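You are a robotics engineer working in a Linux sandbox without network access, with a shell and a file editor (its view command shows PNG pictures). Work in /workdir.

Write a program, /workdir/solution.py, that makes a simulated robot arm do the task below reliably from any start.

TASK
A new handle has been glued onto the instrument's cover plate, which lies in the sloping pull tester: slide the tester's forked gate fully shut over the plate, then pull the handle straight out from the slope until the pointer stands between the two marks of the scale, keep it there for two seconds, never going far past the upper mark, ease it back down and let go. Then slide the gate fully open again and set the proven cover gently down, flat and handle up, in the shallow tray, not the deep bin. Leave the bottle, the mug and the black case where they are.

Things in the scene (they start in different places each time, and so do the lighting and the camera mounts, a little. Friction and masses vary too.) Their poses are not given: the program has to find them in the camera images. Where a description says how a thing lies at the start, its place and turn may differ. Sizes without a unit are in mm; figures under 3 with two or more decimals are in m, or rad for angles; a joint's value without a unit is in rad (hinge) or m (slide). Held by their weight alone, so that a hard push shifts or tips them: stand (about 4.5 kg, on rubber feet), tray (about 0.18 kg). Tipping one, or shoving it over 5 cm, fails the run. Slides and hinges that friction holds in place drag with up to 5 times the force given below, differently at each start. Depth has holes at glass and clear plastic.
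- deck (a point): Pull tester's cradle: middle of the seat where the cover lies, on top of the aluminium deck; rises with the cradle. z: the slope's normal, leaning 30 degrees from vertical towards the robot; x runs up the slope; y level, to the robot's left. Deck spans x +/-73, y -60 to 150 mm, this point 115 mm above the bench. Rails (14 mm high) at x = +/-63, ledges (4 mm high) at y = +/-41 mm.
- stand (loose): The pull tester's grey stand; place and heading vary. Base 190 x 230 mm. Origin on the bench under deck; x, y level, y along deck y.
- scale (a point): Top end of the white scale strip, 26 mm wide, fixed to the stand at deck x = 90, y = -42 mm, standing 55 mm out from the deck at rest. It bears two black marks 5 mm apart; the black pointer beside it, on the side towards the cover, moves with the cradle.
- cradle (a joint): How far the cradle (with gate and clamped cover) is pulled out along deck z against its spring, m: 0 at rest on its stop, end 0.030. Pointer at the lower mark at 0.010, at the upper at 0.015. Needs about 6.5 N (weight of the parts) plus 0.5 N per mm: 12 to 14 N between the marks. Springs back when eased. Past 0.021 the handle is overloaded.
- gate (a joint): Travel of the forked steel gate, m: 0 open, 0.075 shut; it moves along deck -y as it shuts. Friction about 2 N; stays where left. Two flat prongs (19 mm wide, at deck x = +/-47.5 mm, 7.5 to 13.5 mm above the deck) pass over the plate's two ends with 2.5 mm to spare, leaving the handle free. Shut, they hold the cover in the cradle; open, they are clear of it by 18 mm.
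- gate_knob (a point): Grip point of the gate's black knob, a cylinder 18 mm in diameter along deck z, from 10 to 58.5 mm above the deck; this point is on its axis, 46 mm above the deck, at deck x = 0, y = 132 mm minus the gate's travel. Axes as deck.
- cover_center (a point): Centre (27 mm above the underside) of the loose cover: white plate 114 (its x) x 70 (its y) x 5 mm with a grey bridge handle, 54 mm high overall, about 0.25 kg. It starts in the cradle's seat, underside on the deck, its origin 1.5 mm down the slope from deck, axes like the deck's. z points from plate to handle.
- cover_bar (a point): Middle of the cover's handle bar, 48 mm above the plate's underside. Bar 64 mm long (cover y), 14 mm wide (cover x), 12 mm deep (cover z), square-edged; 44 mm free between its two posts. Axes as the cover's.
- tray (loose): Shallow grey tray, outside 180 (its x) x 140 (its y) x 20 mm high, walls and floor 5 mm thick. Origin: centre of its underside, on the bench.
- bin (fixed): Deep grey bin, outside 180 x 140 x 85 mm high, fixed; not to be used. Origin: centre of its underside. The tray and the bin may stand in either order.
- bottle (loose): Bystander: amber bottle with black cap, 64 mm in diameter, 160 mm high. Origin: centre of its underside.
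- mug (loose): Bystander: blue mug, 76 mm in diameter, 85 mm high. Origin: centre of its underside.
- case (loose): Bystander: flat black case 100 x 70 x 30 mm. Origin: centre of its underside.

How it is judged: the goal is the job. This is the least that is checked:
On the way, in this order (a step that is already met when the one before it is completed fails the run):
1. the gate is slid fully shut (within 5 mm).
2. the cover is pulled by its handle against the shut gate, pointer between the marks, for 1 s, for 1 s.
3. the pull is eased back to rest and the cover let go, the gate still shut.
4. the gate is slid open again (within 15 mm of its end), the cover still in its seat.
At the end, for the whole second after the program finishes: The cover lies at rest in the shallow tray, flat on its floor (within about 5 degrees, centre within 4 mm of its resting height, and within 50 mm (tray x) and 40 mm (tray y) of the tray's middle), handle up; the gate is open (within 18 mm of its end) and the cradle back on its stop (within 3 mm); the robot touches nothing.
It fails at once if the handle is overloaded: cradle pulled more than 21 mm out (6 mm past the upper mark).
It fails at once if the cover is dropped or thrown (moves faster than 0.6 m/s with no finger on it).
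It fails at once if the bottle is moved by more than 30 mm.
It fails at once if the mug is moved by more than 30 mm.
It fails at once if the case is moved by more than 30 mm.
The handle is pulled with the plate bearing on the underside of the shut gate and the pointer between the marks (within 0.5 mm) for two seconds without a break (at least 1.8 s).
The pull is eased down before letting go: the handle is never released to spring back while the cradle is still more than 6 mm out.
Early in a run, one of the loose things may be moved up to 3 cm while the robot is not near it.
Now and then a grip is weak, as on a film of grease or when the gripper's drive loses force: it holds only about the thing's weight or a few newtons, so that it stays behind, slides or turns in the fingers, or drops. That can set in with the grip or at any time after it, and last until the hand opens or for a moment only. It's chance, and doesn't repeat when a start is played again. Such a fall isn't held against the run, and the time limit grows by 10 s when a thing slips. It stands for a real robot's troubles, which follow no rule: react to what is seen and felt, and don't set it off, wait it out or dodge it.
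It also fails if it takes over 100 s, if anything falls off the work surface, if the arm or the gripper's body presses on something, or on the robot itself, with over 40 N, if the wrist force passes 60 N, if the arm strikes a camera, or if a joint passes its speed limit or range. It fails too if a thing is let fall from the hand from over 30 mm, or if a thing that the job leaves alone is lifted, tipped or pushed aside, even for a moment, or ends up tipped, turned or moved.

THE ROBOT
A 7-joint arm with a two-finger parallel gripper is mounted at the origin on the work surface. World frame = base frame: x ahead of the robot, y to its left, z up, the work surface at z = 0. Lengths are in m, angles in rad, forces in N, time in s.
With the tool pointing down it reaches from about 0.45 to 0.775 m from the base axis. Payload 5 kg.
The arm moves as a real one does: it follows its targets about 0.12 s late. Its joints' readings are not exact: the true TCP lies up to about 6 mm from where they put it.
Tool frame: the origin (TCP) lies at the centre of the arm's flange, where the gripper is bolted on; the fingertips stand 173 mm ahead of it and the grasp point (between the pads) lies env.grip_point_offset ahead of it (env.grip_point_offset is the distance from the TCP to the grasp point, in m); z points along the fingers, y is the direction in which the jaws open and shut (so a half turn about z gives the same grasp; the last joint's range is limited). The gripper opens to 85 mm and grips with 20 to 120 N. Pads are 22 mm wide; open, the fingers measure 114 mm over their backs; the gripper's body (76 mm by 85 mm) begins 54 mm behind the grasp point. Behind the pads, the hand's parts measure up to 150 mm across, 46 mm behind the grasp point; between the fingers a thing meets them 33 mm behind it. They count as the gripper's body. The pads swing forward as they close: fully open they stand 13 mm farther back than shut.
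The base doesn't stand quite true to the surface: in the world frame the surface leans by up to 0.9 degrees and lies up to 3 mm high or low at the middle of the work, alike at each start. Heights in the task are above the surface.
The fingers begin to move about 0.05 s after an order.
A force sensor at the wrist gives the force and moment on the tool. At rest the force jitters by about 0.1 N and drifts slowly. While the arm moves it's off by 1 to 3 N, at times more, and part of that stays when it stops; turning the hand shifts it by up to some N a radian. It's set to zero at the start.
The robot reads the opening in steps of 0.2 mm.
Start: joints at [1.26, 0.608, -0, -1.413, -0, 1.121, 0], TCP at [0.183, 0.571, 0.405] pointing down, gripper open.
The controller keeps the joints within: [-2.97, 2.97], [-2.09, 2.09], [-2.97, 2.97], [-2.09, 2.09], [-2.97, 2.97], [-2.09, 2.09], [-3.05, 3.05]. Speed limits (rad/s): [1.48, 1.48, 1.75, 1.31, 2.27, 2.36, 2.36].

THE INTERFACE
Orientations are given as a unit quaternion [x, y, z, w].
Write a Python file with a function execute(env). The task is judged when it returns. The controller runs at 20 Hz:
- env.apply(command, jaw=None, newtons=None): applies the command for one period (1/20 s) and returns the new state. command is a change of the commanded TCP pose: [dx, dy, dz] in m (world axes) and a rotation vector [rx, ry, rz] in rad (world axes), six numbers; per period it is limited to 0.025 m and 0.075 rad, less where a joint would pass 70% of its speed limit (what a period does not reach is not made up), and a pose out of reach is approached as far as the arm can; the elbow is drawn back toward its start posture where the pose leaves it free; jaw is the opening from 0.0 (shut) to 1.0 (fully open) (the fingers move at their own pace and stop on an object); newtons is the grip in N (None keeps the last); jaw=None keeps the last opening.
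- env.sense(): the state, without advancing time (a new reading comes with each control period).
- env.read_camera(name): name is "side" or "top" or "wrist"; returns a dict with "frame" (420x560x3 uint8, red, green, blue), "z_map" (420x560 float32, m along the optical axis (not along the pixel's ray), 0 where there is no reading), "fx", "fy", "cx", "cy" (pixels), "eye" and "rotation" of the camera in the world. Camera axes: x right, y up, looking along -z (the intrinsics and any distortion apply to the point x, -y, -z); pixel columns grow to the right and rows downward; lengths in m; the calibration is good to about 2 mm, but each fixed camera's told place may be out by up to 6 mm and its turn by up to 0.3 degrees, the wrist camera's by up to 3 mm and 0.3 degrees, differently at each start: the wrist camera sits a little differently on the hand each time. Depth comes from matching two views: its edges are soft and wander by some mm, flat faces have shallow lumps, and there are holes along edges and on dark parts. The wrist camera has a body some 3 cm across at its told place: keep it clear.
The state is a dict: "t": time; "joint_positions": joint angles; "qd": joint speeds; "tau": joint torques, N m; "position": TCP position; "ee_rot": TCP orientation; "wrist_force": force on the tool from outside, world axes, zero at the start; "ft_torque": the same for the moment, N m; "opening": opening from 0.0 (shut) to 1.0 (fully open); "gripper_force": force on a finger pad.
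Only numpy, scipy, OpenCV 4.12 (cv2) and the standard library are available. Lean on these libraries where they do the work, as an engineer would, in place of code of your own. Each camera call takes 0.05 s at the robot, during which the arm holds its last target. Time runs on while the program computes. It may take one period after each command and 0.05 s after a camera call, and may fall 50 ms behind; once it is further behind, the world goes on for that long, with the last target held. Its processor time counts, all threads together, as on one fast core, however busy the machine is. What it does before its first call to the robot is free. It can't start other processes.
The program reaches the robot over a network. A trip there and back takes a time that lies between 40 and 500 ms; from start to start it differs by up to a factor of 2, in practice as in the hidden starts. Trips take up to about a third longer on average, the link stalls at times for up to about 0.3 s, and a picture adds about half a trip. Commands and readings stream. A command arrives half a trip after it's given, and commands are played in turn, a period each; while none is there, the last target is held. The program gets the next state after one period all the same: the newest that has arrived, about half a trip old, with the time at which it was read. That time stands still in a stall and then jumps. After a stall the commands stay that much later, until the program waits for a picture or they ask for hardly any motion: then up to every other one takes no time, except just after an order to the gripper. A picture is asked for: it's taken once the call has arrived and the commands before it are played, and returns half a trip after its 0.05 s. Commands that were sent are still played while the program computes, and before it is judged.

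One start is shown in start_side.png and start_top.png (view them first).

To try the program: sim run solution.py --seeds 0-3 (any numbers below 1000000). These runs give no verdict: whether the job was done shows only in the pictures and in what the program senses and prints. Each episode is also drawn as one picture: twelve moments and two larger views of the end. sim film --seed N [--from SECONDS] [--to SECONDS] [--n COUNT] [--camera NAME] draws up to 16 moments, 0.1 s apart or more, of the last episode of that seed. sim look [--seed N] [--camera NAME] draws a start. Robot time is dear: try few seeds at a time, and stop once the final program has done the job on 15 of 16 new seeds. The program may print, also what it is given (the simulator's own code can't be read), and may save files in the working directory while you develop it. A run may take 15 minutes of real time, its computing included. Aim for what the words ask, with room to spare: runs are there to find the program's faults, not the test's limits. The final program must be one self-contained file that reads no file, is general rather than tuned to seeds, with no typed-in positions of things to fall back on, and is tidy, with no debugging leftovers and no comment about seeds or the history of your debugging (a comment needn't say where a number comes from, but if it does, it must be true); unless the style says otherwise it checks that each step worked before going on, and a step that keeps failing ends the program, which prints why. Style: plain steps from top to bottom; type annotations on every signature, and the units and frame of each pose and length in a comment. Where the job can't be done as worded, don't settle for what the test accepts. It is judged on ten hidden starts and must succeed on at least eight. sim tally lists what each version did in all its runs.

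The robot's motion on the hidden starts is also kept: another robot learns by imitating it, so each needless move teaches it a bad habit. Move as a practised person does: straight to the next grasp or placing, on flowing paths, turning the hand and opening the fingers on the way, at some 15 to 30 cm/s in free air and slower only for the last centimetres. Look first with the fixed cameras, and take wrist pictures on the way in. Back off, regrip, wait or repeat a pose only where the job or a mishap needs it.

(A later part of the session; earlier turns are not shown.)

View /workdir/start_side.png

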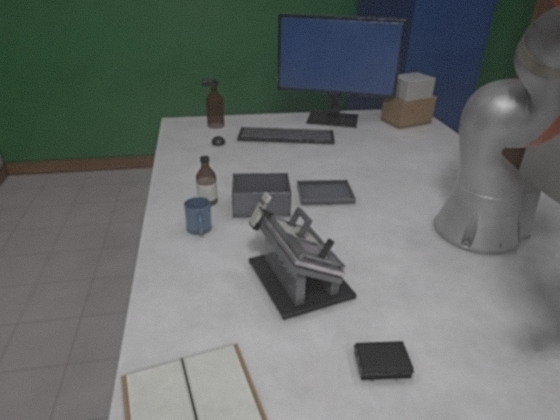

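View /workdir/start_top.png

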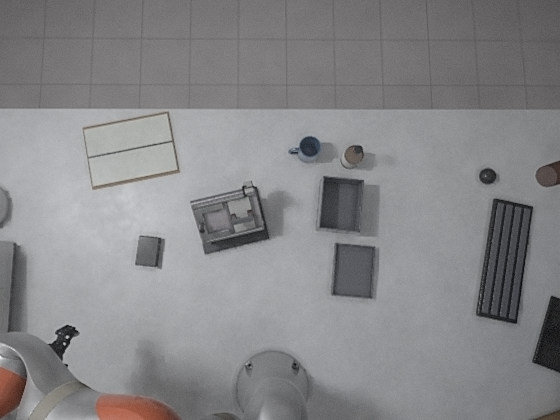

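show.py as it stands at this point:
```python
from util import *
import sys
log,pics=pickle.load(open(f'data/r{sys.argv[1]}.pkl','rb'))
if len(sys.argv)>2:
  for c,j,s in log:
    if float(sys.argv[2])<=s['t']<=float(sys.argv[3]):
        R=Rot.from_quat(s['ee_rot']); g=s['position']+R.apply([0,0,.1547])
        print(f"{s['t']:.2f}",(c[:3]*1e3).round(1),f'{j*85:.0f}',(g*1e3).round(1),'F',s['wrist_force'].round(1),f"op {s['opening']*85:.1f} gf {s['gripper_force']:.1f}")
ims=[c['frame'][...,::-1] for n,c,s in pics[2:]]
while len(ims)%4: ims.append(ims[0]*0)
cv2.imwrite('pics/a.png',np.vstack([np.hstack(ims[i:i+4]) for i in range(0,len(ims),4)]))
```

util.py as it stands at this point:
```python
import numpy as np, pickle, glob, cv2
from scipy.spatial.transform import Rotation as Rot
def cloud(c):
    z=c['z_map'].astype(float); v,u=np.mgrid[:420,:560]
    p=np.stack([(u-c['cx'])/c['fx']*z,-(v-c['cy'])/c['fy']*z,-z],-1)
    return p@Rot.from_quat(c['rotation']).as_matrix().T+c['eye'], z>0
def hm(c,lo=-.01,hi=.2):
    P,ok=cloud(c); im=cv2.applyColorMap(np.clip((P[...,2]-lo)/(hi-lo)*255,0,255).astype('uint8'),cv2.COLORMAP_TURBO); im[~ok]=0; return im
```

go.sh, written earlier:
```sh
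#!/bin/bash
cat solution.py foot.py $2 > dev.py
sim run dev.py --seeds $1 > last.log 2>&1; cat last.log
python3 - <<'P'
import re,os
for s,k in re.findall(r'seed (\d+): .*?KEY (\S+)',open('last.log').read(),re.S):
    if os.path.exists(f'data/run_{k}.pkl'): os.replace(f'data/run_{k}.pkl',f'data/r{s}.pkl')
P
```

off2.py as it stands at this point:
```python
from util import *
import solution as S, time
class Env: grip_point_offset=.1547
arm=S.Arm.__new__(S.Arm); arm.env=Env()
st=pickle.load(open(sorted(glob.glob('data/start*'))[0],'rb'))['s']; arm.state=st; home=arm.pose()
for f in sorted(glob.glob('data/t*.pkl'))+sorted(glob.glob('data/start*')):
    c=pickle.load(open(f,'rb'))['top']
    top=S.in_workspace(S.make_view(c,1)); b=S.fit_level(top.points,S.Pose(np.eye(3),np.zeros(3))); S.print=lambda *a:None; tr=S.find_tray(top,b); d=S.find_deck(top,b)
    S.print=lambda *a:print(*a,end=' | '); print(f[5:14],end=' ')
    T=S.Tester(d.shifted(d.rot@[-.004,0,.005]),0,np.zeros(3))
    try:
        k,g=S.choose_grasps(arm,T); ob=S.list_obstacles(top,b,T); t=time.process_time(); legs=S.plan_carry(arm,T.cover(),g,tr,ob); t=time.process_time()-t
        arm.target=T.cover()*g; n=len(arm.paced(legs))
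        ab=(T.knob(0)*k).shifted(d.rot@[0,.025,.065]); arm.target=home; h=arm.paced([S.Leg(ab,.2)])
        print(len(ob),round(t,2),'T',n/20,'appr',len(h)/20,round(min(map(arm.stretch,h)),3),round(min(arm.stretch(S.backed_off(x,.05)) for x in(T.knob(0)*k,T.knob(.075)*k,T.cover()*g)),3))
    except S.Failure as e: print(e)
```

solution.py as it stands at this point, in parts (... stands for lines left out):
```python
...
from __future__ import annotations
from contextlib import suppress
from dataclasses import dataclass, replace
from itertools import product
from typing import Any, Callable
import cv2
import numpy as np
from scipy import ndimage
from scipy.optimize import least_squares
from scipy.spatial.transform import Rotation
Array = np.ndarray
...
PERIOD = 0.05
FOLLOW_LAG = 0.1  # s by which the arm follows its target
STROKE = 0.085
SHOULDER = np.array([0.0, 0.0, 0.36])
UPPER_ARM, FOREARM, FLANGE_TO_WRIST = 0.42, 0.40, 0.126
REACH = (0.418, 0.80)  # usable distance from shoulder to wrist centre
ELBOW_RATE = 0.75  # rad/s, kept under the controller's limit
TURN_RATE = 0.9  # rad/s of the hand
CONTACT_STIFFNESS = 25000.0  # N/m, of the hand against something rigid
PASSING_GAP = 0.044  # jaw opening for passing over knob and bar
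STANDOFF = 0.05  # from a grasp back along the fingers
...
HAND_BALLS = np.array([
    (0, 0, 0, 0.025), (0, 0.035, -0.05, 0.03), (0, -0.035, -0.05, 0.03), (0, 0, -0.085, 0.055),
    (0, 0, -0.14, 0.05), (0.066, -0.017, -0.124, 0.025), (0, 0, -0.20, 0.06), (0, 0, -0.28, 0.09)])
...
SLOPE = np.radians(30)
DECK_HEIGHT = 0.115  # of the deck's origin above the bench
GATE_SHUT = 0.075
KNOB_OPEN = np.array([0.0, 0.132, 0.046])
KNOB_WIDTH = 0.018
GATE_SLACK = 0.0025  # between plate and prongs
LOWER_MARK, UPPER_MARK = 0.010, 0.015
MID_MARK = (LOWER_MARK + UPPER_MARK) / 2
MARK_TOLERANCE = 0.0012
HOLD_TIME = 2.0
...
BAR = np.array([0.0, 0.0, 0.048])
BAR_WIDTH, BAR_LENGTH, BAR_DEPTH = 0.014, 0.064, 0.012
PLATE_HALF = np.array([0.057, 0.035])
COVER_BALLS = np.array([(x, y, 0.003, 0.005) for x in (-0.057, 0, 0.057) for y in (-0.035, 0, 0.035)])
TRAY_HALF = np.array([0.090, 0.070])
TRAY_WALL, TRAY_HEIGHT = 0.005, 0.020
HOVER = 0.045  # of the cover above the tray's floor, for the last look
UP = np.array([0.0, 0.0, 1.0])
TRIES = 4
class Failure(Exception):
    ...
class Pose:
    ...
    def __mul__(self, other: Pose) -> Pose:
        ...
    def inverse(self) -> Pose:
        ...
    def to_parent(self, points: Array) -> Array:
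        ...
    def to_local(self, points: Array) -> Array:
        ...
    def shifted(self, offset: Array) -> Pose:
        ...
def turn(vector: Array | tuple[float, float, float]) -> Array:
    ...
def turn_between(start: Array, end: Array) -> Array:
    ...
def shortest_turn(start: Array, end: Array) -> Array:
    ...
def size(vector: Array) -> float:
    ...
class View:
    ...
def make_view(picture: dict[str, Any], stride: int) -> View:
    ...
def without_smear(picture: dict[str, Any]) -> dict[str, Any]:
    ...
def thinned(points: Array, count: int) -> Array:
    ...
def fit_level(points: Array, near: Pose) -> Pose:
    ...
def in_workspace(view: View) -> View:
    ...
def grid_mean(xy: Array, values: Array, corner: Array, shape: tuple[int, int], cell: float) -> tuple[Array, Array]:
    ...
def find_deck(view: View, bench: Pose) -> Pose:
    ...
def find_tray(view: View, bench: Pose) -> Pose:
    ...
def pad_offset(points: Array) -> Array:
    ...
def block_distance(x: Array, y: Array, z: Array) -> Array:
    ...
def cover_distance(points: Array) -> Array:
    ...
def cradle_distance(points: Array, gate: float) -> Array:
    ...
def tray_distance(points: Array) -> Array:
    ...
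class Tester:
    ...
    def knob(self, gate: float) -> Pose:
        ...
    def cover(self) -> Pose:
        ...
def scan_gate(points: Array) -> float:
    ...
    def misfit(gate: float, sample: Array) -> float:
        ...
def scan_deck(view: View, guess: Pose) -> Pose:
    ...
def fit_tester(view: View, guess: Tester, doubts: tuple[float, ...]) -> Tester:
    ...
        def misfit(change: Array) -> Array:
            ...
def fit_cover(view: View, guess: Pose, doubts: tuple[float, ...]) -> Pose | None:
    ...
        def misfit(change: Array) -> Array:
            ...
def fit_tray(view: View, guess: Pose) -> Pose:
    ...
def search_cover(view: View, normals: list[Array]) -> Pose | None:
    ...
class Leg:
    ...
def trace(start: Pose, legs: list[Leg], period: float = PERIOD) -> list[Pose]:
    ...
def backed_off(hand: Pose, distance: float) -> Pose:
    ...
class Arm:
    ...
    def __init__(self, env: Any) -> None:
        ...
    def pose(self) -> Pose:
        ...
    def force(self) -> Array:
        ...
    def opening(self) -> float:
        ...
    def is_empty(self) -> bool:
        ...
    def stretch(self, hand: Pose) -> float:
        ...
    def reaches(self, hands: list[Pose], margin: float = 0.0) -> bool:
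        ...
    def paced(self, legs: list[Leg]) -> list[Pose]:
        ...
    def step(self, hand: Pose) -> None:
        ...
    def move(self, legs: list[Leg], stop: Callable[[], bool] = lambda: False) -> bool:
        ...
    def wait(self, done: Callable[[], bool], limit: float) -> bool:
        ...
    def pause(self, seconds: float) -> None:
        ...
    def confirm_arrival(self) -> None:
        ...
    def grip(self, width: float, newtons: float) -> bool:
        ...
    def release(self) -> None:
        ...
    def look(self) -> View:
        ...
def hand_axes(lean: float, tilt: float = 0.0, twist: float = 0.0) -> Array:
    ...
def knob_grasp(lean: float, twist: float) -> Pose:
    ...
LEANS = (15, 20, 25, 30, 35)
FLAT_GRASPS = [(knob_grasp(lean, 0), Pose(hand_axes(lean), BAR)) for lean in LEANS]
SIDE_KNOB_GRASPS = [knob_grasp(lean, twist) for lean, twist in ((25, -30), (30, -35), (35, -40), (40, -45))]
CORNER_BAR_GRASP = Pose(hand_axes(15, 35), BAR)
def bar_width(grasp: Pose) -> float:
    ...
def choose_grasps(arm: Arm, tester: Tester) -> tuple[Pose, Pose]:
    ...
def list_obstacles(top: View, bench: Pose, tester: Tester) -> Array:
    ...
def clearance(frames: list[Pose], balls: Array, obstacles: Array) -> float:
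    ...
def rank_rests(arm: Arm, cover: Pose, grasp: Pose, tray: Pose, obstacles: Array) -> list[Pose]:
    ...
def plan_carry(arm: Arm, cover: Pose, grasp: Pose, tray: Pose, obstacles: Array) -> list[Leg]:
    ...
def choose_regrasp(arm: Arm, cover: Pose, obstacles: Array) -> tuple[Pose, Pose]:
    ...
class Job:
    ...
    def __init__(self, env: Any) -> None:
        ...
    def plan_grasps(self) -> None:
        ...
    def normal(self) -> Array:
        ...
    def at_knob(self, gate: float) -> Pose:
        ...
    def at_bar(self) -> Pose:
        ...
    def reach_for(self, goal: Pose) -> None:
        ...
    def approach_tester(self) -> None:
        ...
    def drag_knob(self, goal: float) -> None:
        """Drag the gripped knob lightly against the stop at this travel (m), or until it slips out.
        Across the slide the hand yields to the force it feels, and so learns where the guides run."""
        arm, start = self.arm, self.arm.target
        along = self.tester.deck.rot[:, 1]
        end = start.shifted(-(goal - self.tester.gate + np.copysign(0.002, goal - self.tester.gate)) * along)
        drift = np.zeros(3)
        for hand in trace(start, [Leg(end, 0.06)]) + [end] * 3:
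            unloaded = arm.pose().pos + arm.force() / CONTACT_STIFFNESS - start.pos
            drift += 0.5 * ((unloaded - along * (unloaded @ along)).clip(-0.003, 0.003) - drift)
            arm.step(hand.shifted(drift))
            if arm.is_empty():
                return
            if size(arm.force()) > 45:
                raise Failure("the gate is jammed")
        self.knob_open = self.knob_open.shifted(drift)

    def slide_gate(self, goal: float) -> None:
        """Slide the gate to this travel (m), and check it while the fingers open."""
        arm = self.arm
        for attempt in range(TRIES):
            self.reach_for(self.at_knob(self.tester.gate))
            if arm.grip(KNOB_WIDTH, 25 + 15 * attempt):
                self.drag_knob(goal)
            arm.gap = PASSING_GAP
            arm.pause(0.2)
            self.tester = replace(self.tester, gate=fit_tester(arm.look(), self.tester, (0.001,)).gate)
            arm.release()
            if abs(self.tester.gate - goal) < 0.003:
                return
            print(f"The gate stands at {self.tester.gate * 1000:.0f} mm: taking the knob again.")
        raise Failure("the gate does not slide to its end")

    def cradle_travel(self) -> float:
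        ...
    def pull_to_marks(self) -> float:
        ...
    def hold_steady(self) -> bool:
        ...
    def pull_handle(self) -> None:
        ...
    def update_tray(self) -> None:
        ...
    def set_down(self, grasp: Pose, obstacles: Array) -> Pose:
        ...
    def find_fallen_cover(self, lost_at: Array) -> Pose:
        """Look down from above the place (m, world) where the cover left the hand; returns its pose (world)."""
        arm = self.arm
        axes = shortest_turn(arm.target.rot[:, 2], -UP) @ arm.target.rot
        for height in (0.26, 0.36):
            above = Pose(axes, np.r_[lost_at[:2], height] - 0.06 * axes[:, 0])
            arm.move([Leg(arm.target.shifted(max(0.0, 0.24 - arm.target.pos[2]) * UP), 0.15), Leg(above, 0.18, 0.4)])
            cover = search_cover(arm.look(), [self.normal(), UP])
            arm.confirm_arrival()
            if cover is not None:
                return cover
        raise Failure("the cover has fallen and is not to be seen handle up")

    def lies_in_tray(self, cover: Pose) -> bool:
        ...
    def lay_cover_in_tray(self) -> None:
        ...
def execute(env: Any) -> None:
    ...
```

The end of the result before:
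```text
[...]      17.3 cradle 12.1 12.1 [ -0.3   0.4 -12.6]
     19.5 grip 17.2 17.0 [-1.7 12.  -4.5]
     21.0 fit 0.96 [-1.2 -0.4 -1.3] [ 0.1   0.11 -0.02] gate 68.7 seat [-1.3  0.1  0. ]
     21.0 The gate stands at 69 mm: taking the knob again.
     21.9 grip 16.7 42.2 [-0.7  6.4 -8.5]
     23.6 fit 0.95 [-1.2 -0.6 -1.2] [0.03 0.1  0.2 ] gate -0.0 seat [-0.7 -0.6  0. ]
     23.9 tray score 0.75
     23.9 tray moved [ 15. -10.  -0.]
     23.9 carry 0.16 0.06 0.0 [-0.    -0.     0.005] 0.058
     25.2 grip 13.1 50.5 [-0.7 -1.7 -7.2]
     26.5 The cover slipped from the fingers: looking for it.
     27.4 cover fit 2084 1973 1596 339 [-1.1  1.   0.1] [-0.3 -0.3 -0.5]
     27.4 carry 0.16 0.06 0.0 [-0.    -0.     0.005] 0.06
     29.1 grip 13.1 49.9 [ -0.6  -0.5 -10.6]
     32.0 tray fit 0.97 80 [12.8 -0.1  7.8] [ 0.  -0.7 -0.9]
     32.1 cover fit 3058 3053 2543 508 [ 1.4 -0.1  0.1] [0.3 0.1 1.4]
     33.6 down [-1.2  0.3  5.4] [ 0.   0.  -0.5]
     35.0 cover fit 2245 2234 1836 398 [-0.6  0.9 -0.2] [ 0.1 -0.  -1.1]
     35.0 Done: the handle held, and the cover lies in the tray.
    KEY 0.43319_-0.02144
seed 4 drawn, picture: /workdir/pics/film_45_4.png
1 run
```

```bash
cd /workdir; sim film --seed 4 --from 24.8 --to 30 --n 16 --camera side; python3 show.py 4 25 27.5 | awk 'NR%2==0'
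```

View /workdir/pics/a.png

```text
picture: /workdir/pics/part_0_4.png
25.07 [0. 0. 0.] 0 [599.4  41.8 153.6] F [ 0.1 -0.  -0.3] op 30.8 gf 0.0
25.16 [0. 0. 0.] 0 [599.4  41.7 153.6] F [ 0.1  0.3 -0. ] op 17.0 gf 0.0
25.26 [-0.3  0.1  0.6] 17 [599.3  41.6 153.7] F [-4.2  2.1  4.9] op 13.1 gf 50.4
25.37 [-1.5  0.3  2.7] 17 [599.3  41.6 153.7] F [-3.3  1.9  3.8] op 13.1 gf 50.3
25.47 [-2.5  0.5  4.4] 17 [598.8  41.6 154.5] F [ 0.2 -0.1 -1.4] op 17.0 gf 0.0
25.57 [-2.4  0.4  5.7] 17 [596.5  42.  158.4] F [ 1.  -0.8 -1.1] op 17.0 gf 0.0
25.67 [-0.6  0.1  6.6] 0 [592.4  42.8 165.8] F [ 0.4 -0.2 -1.5] op 17.0 gf 0.0
25.76 [ 1.6 -0.3  6.3] 0 [587.5  43.8 174.6] F [-1.  -0.2 -0.7] op 17.0 gf 0.0
25.87 [ 3.8 -0.8  4.8] 0 [581.1  44.9 185.7] F [-0.7 -0.5 -0.9] op 3.8 gf 0.0
25.97 [ 2.9 -1.6  1.8] 0 [576.   45.7 194.9] F [-0.1 -0.4  0.6] op 0.0 gf 0.0
25.98 [ 1.  -0.5  0.6] 0 [575.3  45.8 196.2] F [-1.   0.6  1.2] op 0.0 gf 0.0
26.17 [0. 0. 0.] 44 [570.8  44.6 204.2] F [1.4 0.3 0.9] op 0.0 gf 0.0
26.25 [0. 0. 0.] 44 [569.9  44.1 205. ] F [ 0.2  0.2 -0. ] op 0.0 gf 0.0
26.37 [0. 0. 0.] 44 [569.4  43.6 205.5] F [-0.1  0.3 -0.3] op 12.0 gf 0.0
26.46 [0. 0. 0.] 44 [569.2  43.6 205.6] F [-0.1  0.2 -0.1] op 25.6 gf 0.0
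26.57 [ 0.9 -4.   5.9] 44 [569.2  43.6 205.6] F [-0.1  0.2 -0.2] op 41.7 gf 0.0
26.67 [ 1.9 -8.6 10.4] 44 [569.2  43.6 205.6] F [ 0.1  0.4 -0.7] op 44.1 gf 0.0
26.77 [  2.5 -11.4   9. ] 44 [568.8  42.8 207.8] F [ 0.4  1.7 -3.4] op 44.1 gf 0.0
26.87 [  2.7 -11.8   3.6] 44 [568.   38.  217.7] F [-0.1  2.4 -1.2] op 44.1 gf 0.0
26.97 [ 2.2 -9.6  2.3] 44 [566.8  28.6 233.2] F [0.4 3.  1.3] op 44.1 gf 0.0
27.07 [ 1.2 -5.3  1.1] 44 [565.2  16.4 246.1] F [-0.1  1.8  1.4] op 44.1 gf 0.0
27.17 [ 0.1 -0.3  0.1] 44 [563.4   4.1 253. ] F [-0.3  1.6 -0.1] op 44.1 gf 0.0
```

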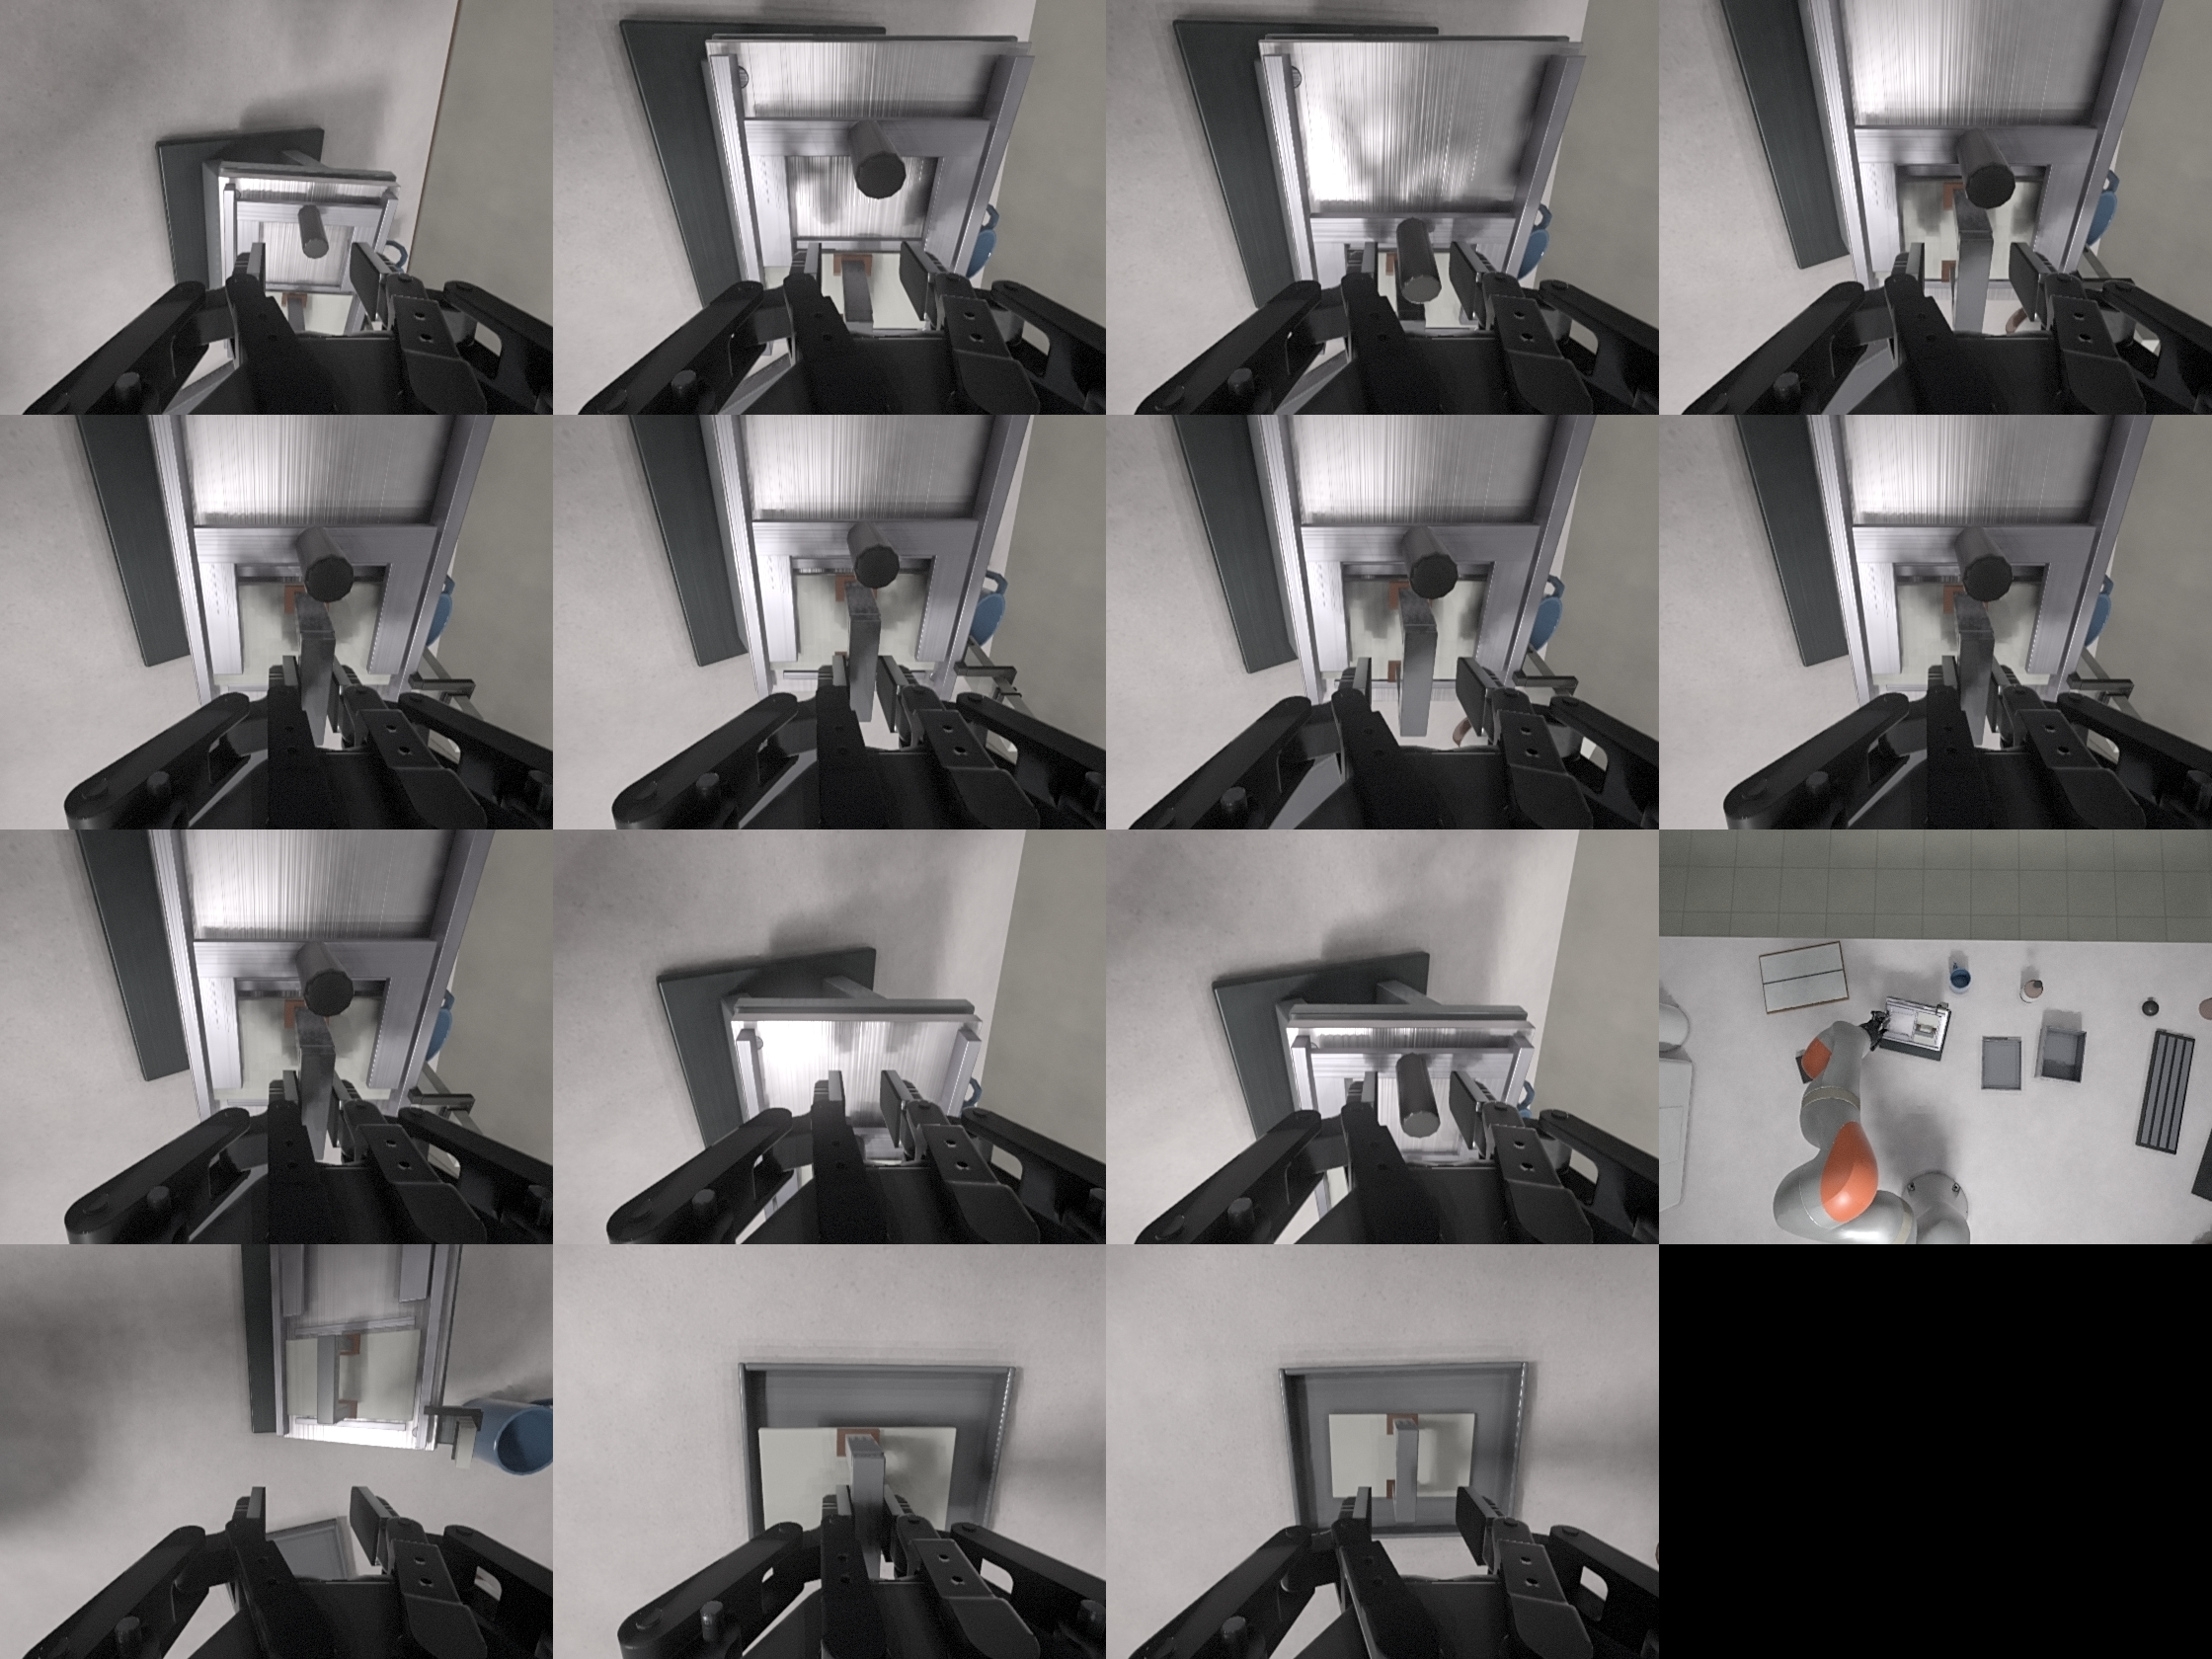

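```bash
cd /workdir; python3 - <<'E'
s=open('solution.py').read()
def rep(a,b):
    global s
    assert s.count(a)==1,a
    s=s.replace(a,b)
rep('''            if arm.grip(KNOB_WIDTH, 25 + 15 * attempt):
''','''            if attempt:  # a knob that stayed behind may have been hidden by the hand
                self.read_gate()
                self.reach_for(self.at_knob(self.tester.gate))
            if arm.grip(KNOB_WIDTH, 25):
''')
rep('''            self.tester = replace(self.tester, gate=fit_tester(arm.look(), self.tester, (0.001,)).gate)
''','''            self.read_gate()
''')
rep('''    def slide_gate''','''    def read_gate(self) -> None:
        """Measure the gate's travel from where the hand is."""
        self.tester = replace(self.tester, gate=fit_tester(self.arm.look(), self.tester, (0.001,)).gate)

    def slide_gate''')
rep('''            if arm.is_empty():
                return
            if size(arm.force()) > 45:
                raise Failure("the gate is jammed")
''','''            if arm.is_empty() or size(arm.force()) > 28:
                return
''')
rep("or until it slips out.","or until it slips or jams.")
rep("- 0.06 * axes[:, 0]","- 0.05 * axes[:, 0]")
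open('solution.py','w').write(s)
E
sed 's/PLAN_HERE/{4:(42,46,20)}/' inj.py > i1.py; ./go.sh 17 i1.py | tail -16;  sed 's/PLAN_HERE/{4:(42,44,15)}/' inj.py > i1.py; ./go.sh 19 i1.py | tail -14
```

```text
     15.2 tray moved [  4. -15.  -0.]
     15.2 carry 0.16 0.06 0.0 [-0.     0.     0.005] 0.053
     16.6 grip 13.0 52.0 [ -2.4  -0.4 -14.9]
     19.3 The cover slipped from the fingers: looking for it.
     20.0 cover fit 273 242 19 14 [-8.2  1.2 -2.8] [-12.5  13.7  -0.2]
     20.0 cover fit 1285 1267 1088 177 [-24.9   1.3   6.3] [-0.1 29.5 -0.4]
     20.1 carry 0.12 0.06 0.0 [-0.     0.     0.005] 0.124
     22.0 grip 12.8 49.4 [ 0.2 -1.2 -9.7]
     23.3 tray fit 0.97 66 [11.3 -8.3  2.6] [-0.1 -0.9 -1.4]
     23.3 cover fit 3194 3190 2626 564 [ 0.5 -0.4 -0.9] [ 0.3  0.  -0.9]
     25.1 down [-0.9  0.2  5. ] [ 0.   0.  -0.6]
     26.1 cover fit 2287 2281 1888 392 [-0.4  1.5 -0.2] [ 0.2 -0.2  0.7]
     26.1 Done: the handle held, and the cover lies in the tray.
    KEY 0.47007_0.00343
seed 17 drawn, picture: /workdir/pics/film_46_17.png
1 run
     16.8 grip 13.0 50.0 [-1.4 -0.5 -7. ]
     19.6 The cover slipped from the fingers: looking for it.
     20.5 cover fit 375 55 1 11 [-4.  53.2 46. ] [-64.4 -15.6   5.9]
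     20.5 cover fit 253 136 58 78 [-6.1  4.7 -0.1] [1.9 7.5 8.8]
     20.6 cover fit 393 234 27 25 [-12.5   3.7  16.1] [24.7 20.7  2.6]
     20.6 cover fit 700 569 566 0 [ -0.6  -3.9 -14.7] [-5.3 -0.5  0.5]
     20.6 cover fit 364 194 20 16 [-8.3  7.9 -0.9] [-0.5  1.2  4.7]
     20.6 cover fit 365 158 18 34 [-0.7 -2.   3.2] [-16.4  -0.   -5. ]
     21.5 cover fit 479 363 363 0 [  0.3  -3.2 -14.5] [-5.4 -0.3  1.8]
     21.5 cover fit 259 201 7 10 [-0.1  1.  11.9] [ 0.4  8.7 -7.2]
     21.6 Stopped: the cover has fallen and is not to be seen handle up.
    KEY 0.46568_-0.01603
seed 19 drawn, picture: /workdir/pics/film_47_19.png
1 run
```

View /workdir/pics/film_47_19.png

View /workdir/pics/film_46_17.png

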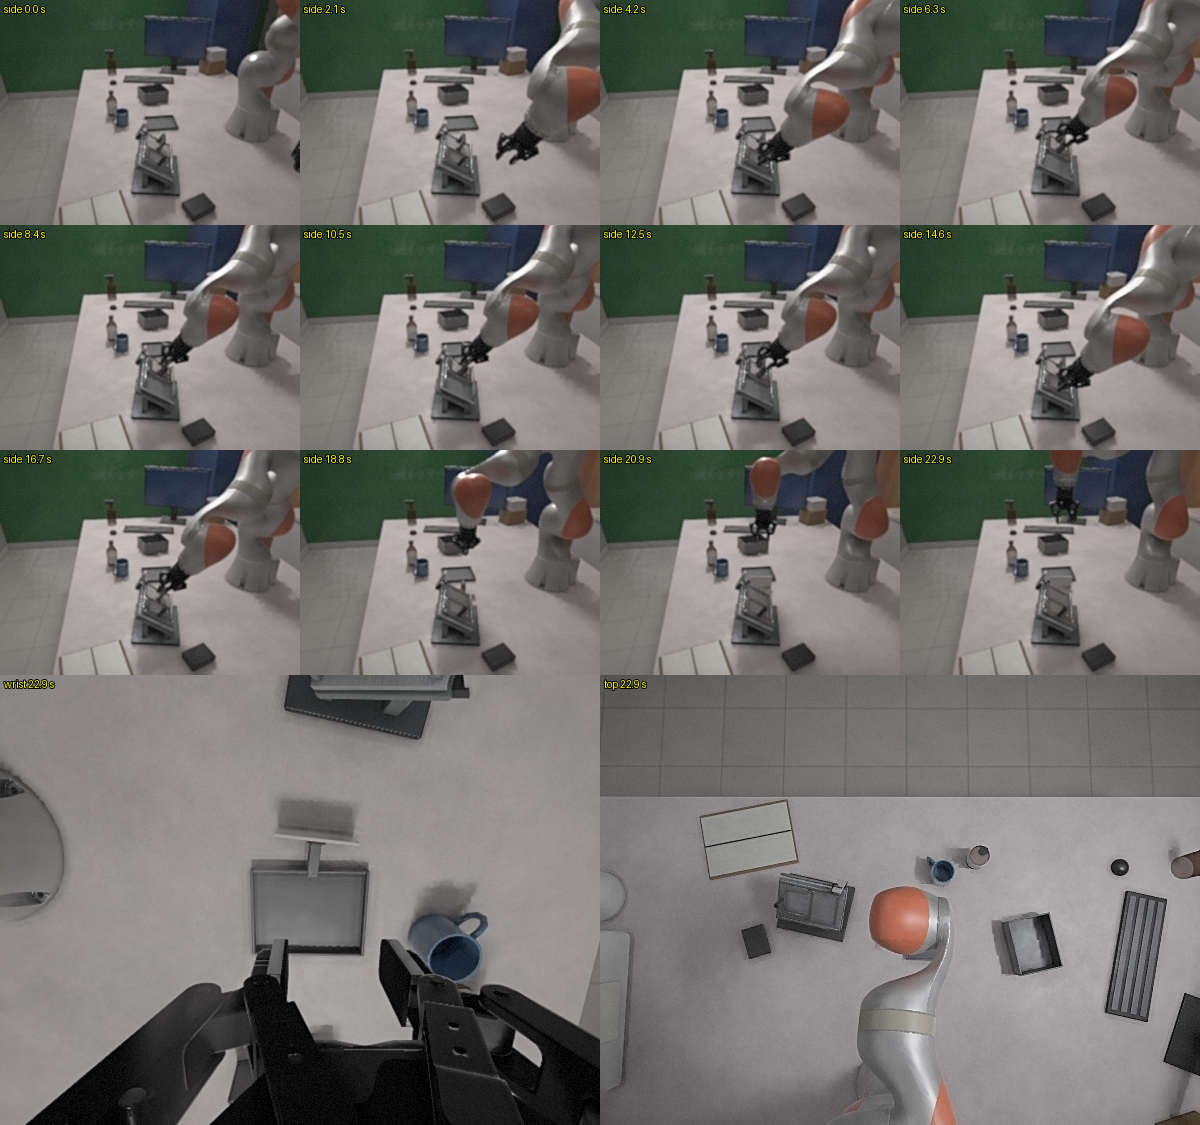

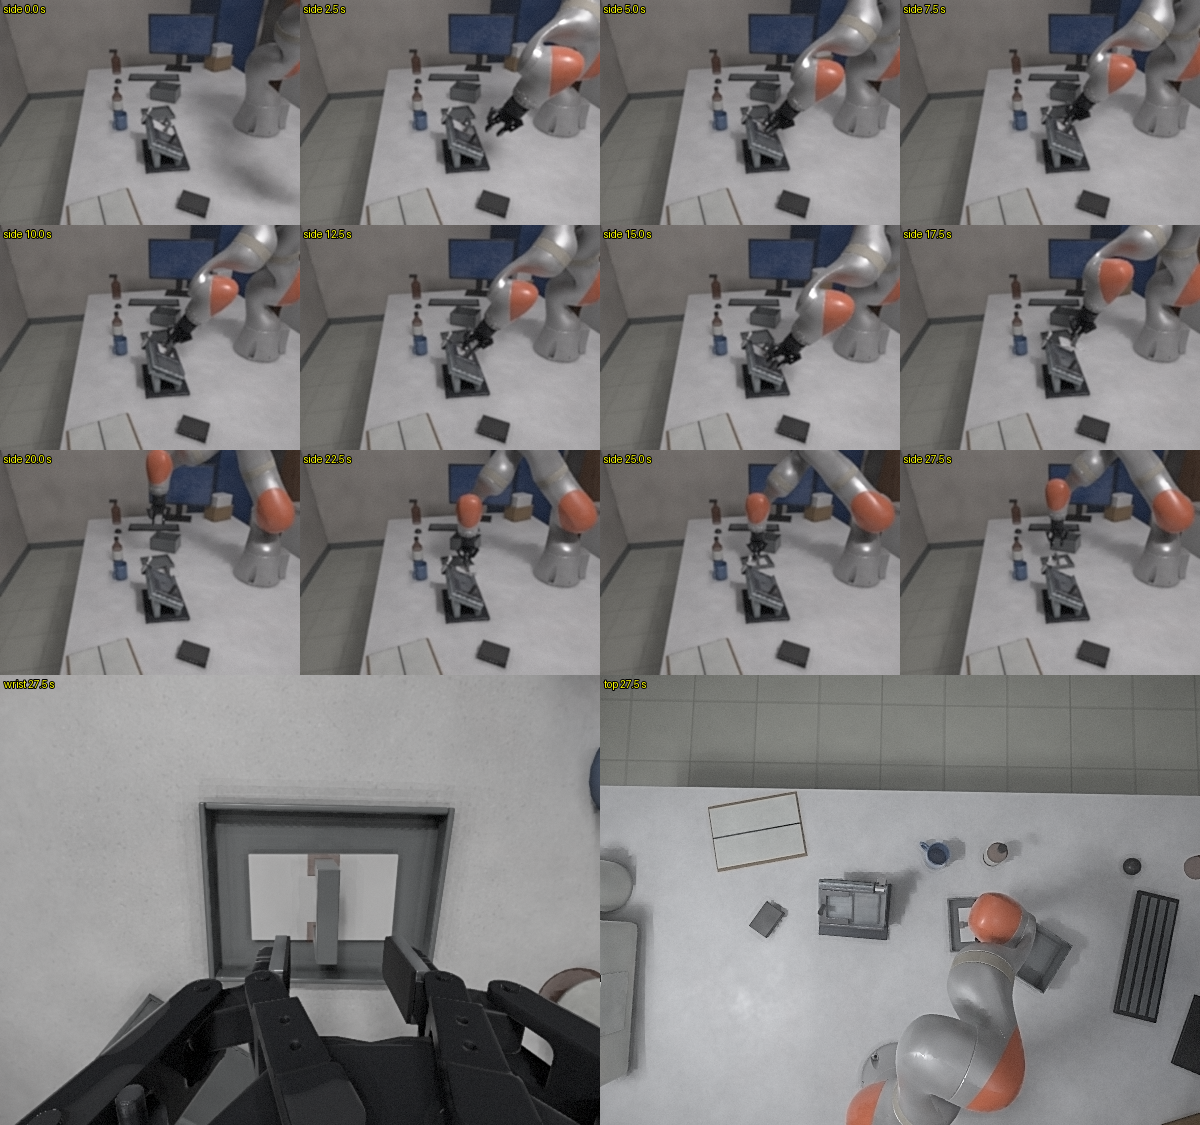

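```bash
cd /workdir; python3 - <<'E'
from util import *
for f in sorted(glob.glob('data/r[0-9]*.pkl')):
    log,pics=pickle.load(open(f,'rb')); q=np.array([s['joint_positions'] for _,_,s in log]); s=log[-1][2]; R=Rot.from_quat(s['ee_rot']).as_matrix(); g=s['position']+.1547*R[:,2]
    psi=(np.degrees(np.arctan2(R[1,0],R[0,0])-np.arctan2(g[1],g[0]))+180)%360-180
    print(f,'psi',psi.round(),'end',q[-1].round(2),'max',abs(q).max(0).round(2),'minq6',q[:,5].min().round(2))
E
python3 - <<'E'
s=open('off2.py').read()
s=s[:s.index("    S.print=lambda *a:print")]+'''    out=[]
    for i in range(16):
        a=i*.785; o=.03*np.array([np.cos(a),np.sin(a),0]); T=S.Tester(d.shifted(d.rot@[-.004,0,.005]+o*(i>=8)),0,np.zeros(3)); t2=tr.shifted(o*(i<8)+[.008,0,0])
        try:
            k,g=S.choose_grasps(arm,T); ob=S.list_obstacles(top,b,T); legs=S.plan_carry(arm,T.cover(),g,t2,ob); c=legs[-1].goal*g.inverse()
            out.append(('F' if c.rot[:,0]@T.deck.rot[:,0]<0 else '.')+('c' if g is S.CORNER_BAR_GRASP else ' '))
        except S.Failure as e: out.append('X'+str(e)[4])
    print(f[5:14].ljust(10),''.join(out))
'''
open('off4.py','w').write(s)
E
OPENBLAS_NUM_THREADS=1 python3 off4.py
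```

```text
data/r0.pkl psi 98.0 end [-0.25  0.96 -0.16 -1.25 -0.16  0.93 -1.51] max [1.26 1.02 0.47 1.87 0.53 1.26 1.54] minq6 0.43
data/r1.pkl psi 124.0 end [ 0.13  1.18 -0.18 -0.93 -0.25  1.53 -1.88] max [1.26 1.25 0.36 1.97 0.49 1.84 1.88] minq6 0.62
data/r10.pkl psi 110.0 end [-0.1   0.62 -0.24 -1.99 -0.24  0.51 -1.56] max [1.26 0.71 0.54 2.04 0.63 1.12 1.57] minq6 0.26
data/r11.pkl psi -76.0 end [-0.44  0.99  0.09 -1.2   0.28  1.11  1.06] max [1.26 1.06 0.53 2.03 0.69 1.65 1.06] minq6 0.44
data/r12.pkl psi 86.0 end [ 0.15  0.99 -0.27 -1.29 -0.31  1.04 -1.12] max [1.26 1.06 0.5  2.05 0.76 1.31 1.24] minq6 0.64
data/r17.pkl psi 118.0 end [-0.42  0.75 -0.   -1.62  0.01  0.76 -2.07] max [1.26 0.83 0.52 2.02 0.64 1.12 2.1 ] minq6 0.35
data/r19.pkl psi 92.0 end [-0.    0.33 -0.07 -1.62  0.02  1.19 -1.62] max [1.26 0.9  0.38 1.75 0.5  1.2  1.63] minq6 0.67
data/r22.pkl psi 112.0 end [-0.24  0.94 -0.16 -1.44 -0.18  1.33 -1.65] max [1.26 1.02 0.38 2.03 0.49 1.5  1.72] minq6 0.62
data/r25.pkl psi 163.0 end [-0.44  1.03 -0.29 -1.32 -0.44  1.03 -2.24] max [1.26 1.09 0.37 2.   0.5  1.44 2.29] minq6 0.77
data/r3.pkl psi 133.0 end [-0.57  0.89 -0.14 -1.37 -0.15  0.73 -2.12] max [1.26 0.97 0.51 2.04 0.65 1.12 2.15] minq6 0.17
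data/r4.pkl psi 113.0 end [-0.43  0.8  -0.01 -1.64  0.01  0.69 -1.98] max [1.26 0.83 0.48 1.96 0.51 1.12 2.02] minq6 0.16
t10.pkl    . . . . . . . . . . . . . . . . 
t11.pkl    . . . F F . . . . . . . . . F F 
t12.pkl    . . . . . . . . . . . . .c.c.c. 
t13.pkl    . . . . . . . . . . . . . . . . 
t14.pkl    . . . . . . . . . . . . . . . . 
t15.pkl    . . . . . . . . . . . . . . . . 
t16.pkl    . . . . . . . . . . . . . . . . 
t17.pkl    . . . . . . . . . . . . . . . . 
t18.pkl    . . . . . . . . . . . . . . . . 
t19.pkl    . . . . . . . . . . . . . . . . 
t20.pkl    . . . . . . . . . . . . . . . . 
t21.pkl    . . . . . . . . . . . . . . . . 
t22.pkl    .c.c.c.c.c.c.c.c.c.c.c.c.c.c.c.c
t23.pkl    . . . . . . . . . . . . . . . . 
t24.pkl    . . . . . . . . . . . . . . . . 
t25.pkl    .c.c.c.c.c.c.c.c.c.c.c.cXtXt.c.c
t26.pkl    . . . . . . . . . . . . . . . . 
t27.pkl    . . . . . . . . . . . . . . . . 
t28.pkl    . . . . . . . . . . . . . . . . 
t29.pkl    . . . . . . . . . . . . . . . . 
t30.pkl    .c.c.c.c.c.c.c.c. . .c.c.c.c.c.c
t31.pkl    . . . . . . . . . . . . .c.c.c. 
t32.pkl    . . . . . . . . . . . . . . . . 
t33.pkl    . . . . . . . . . . . . . . . . 
start_179  XeXe. . . . . . . . . . . . . . 
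start_179  . . . . . . . . . . . . . . . . 
start_179  .c.c.c.c.c.c.c.cF F . .c.c.c.c.c
start_179  . . . . . . . . . . . . . . . . 
start_179  . . . . . . . . . . . . . . . . 
start_179  . . . . . . . . . . . . . . . .
```

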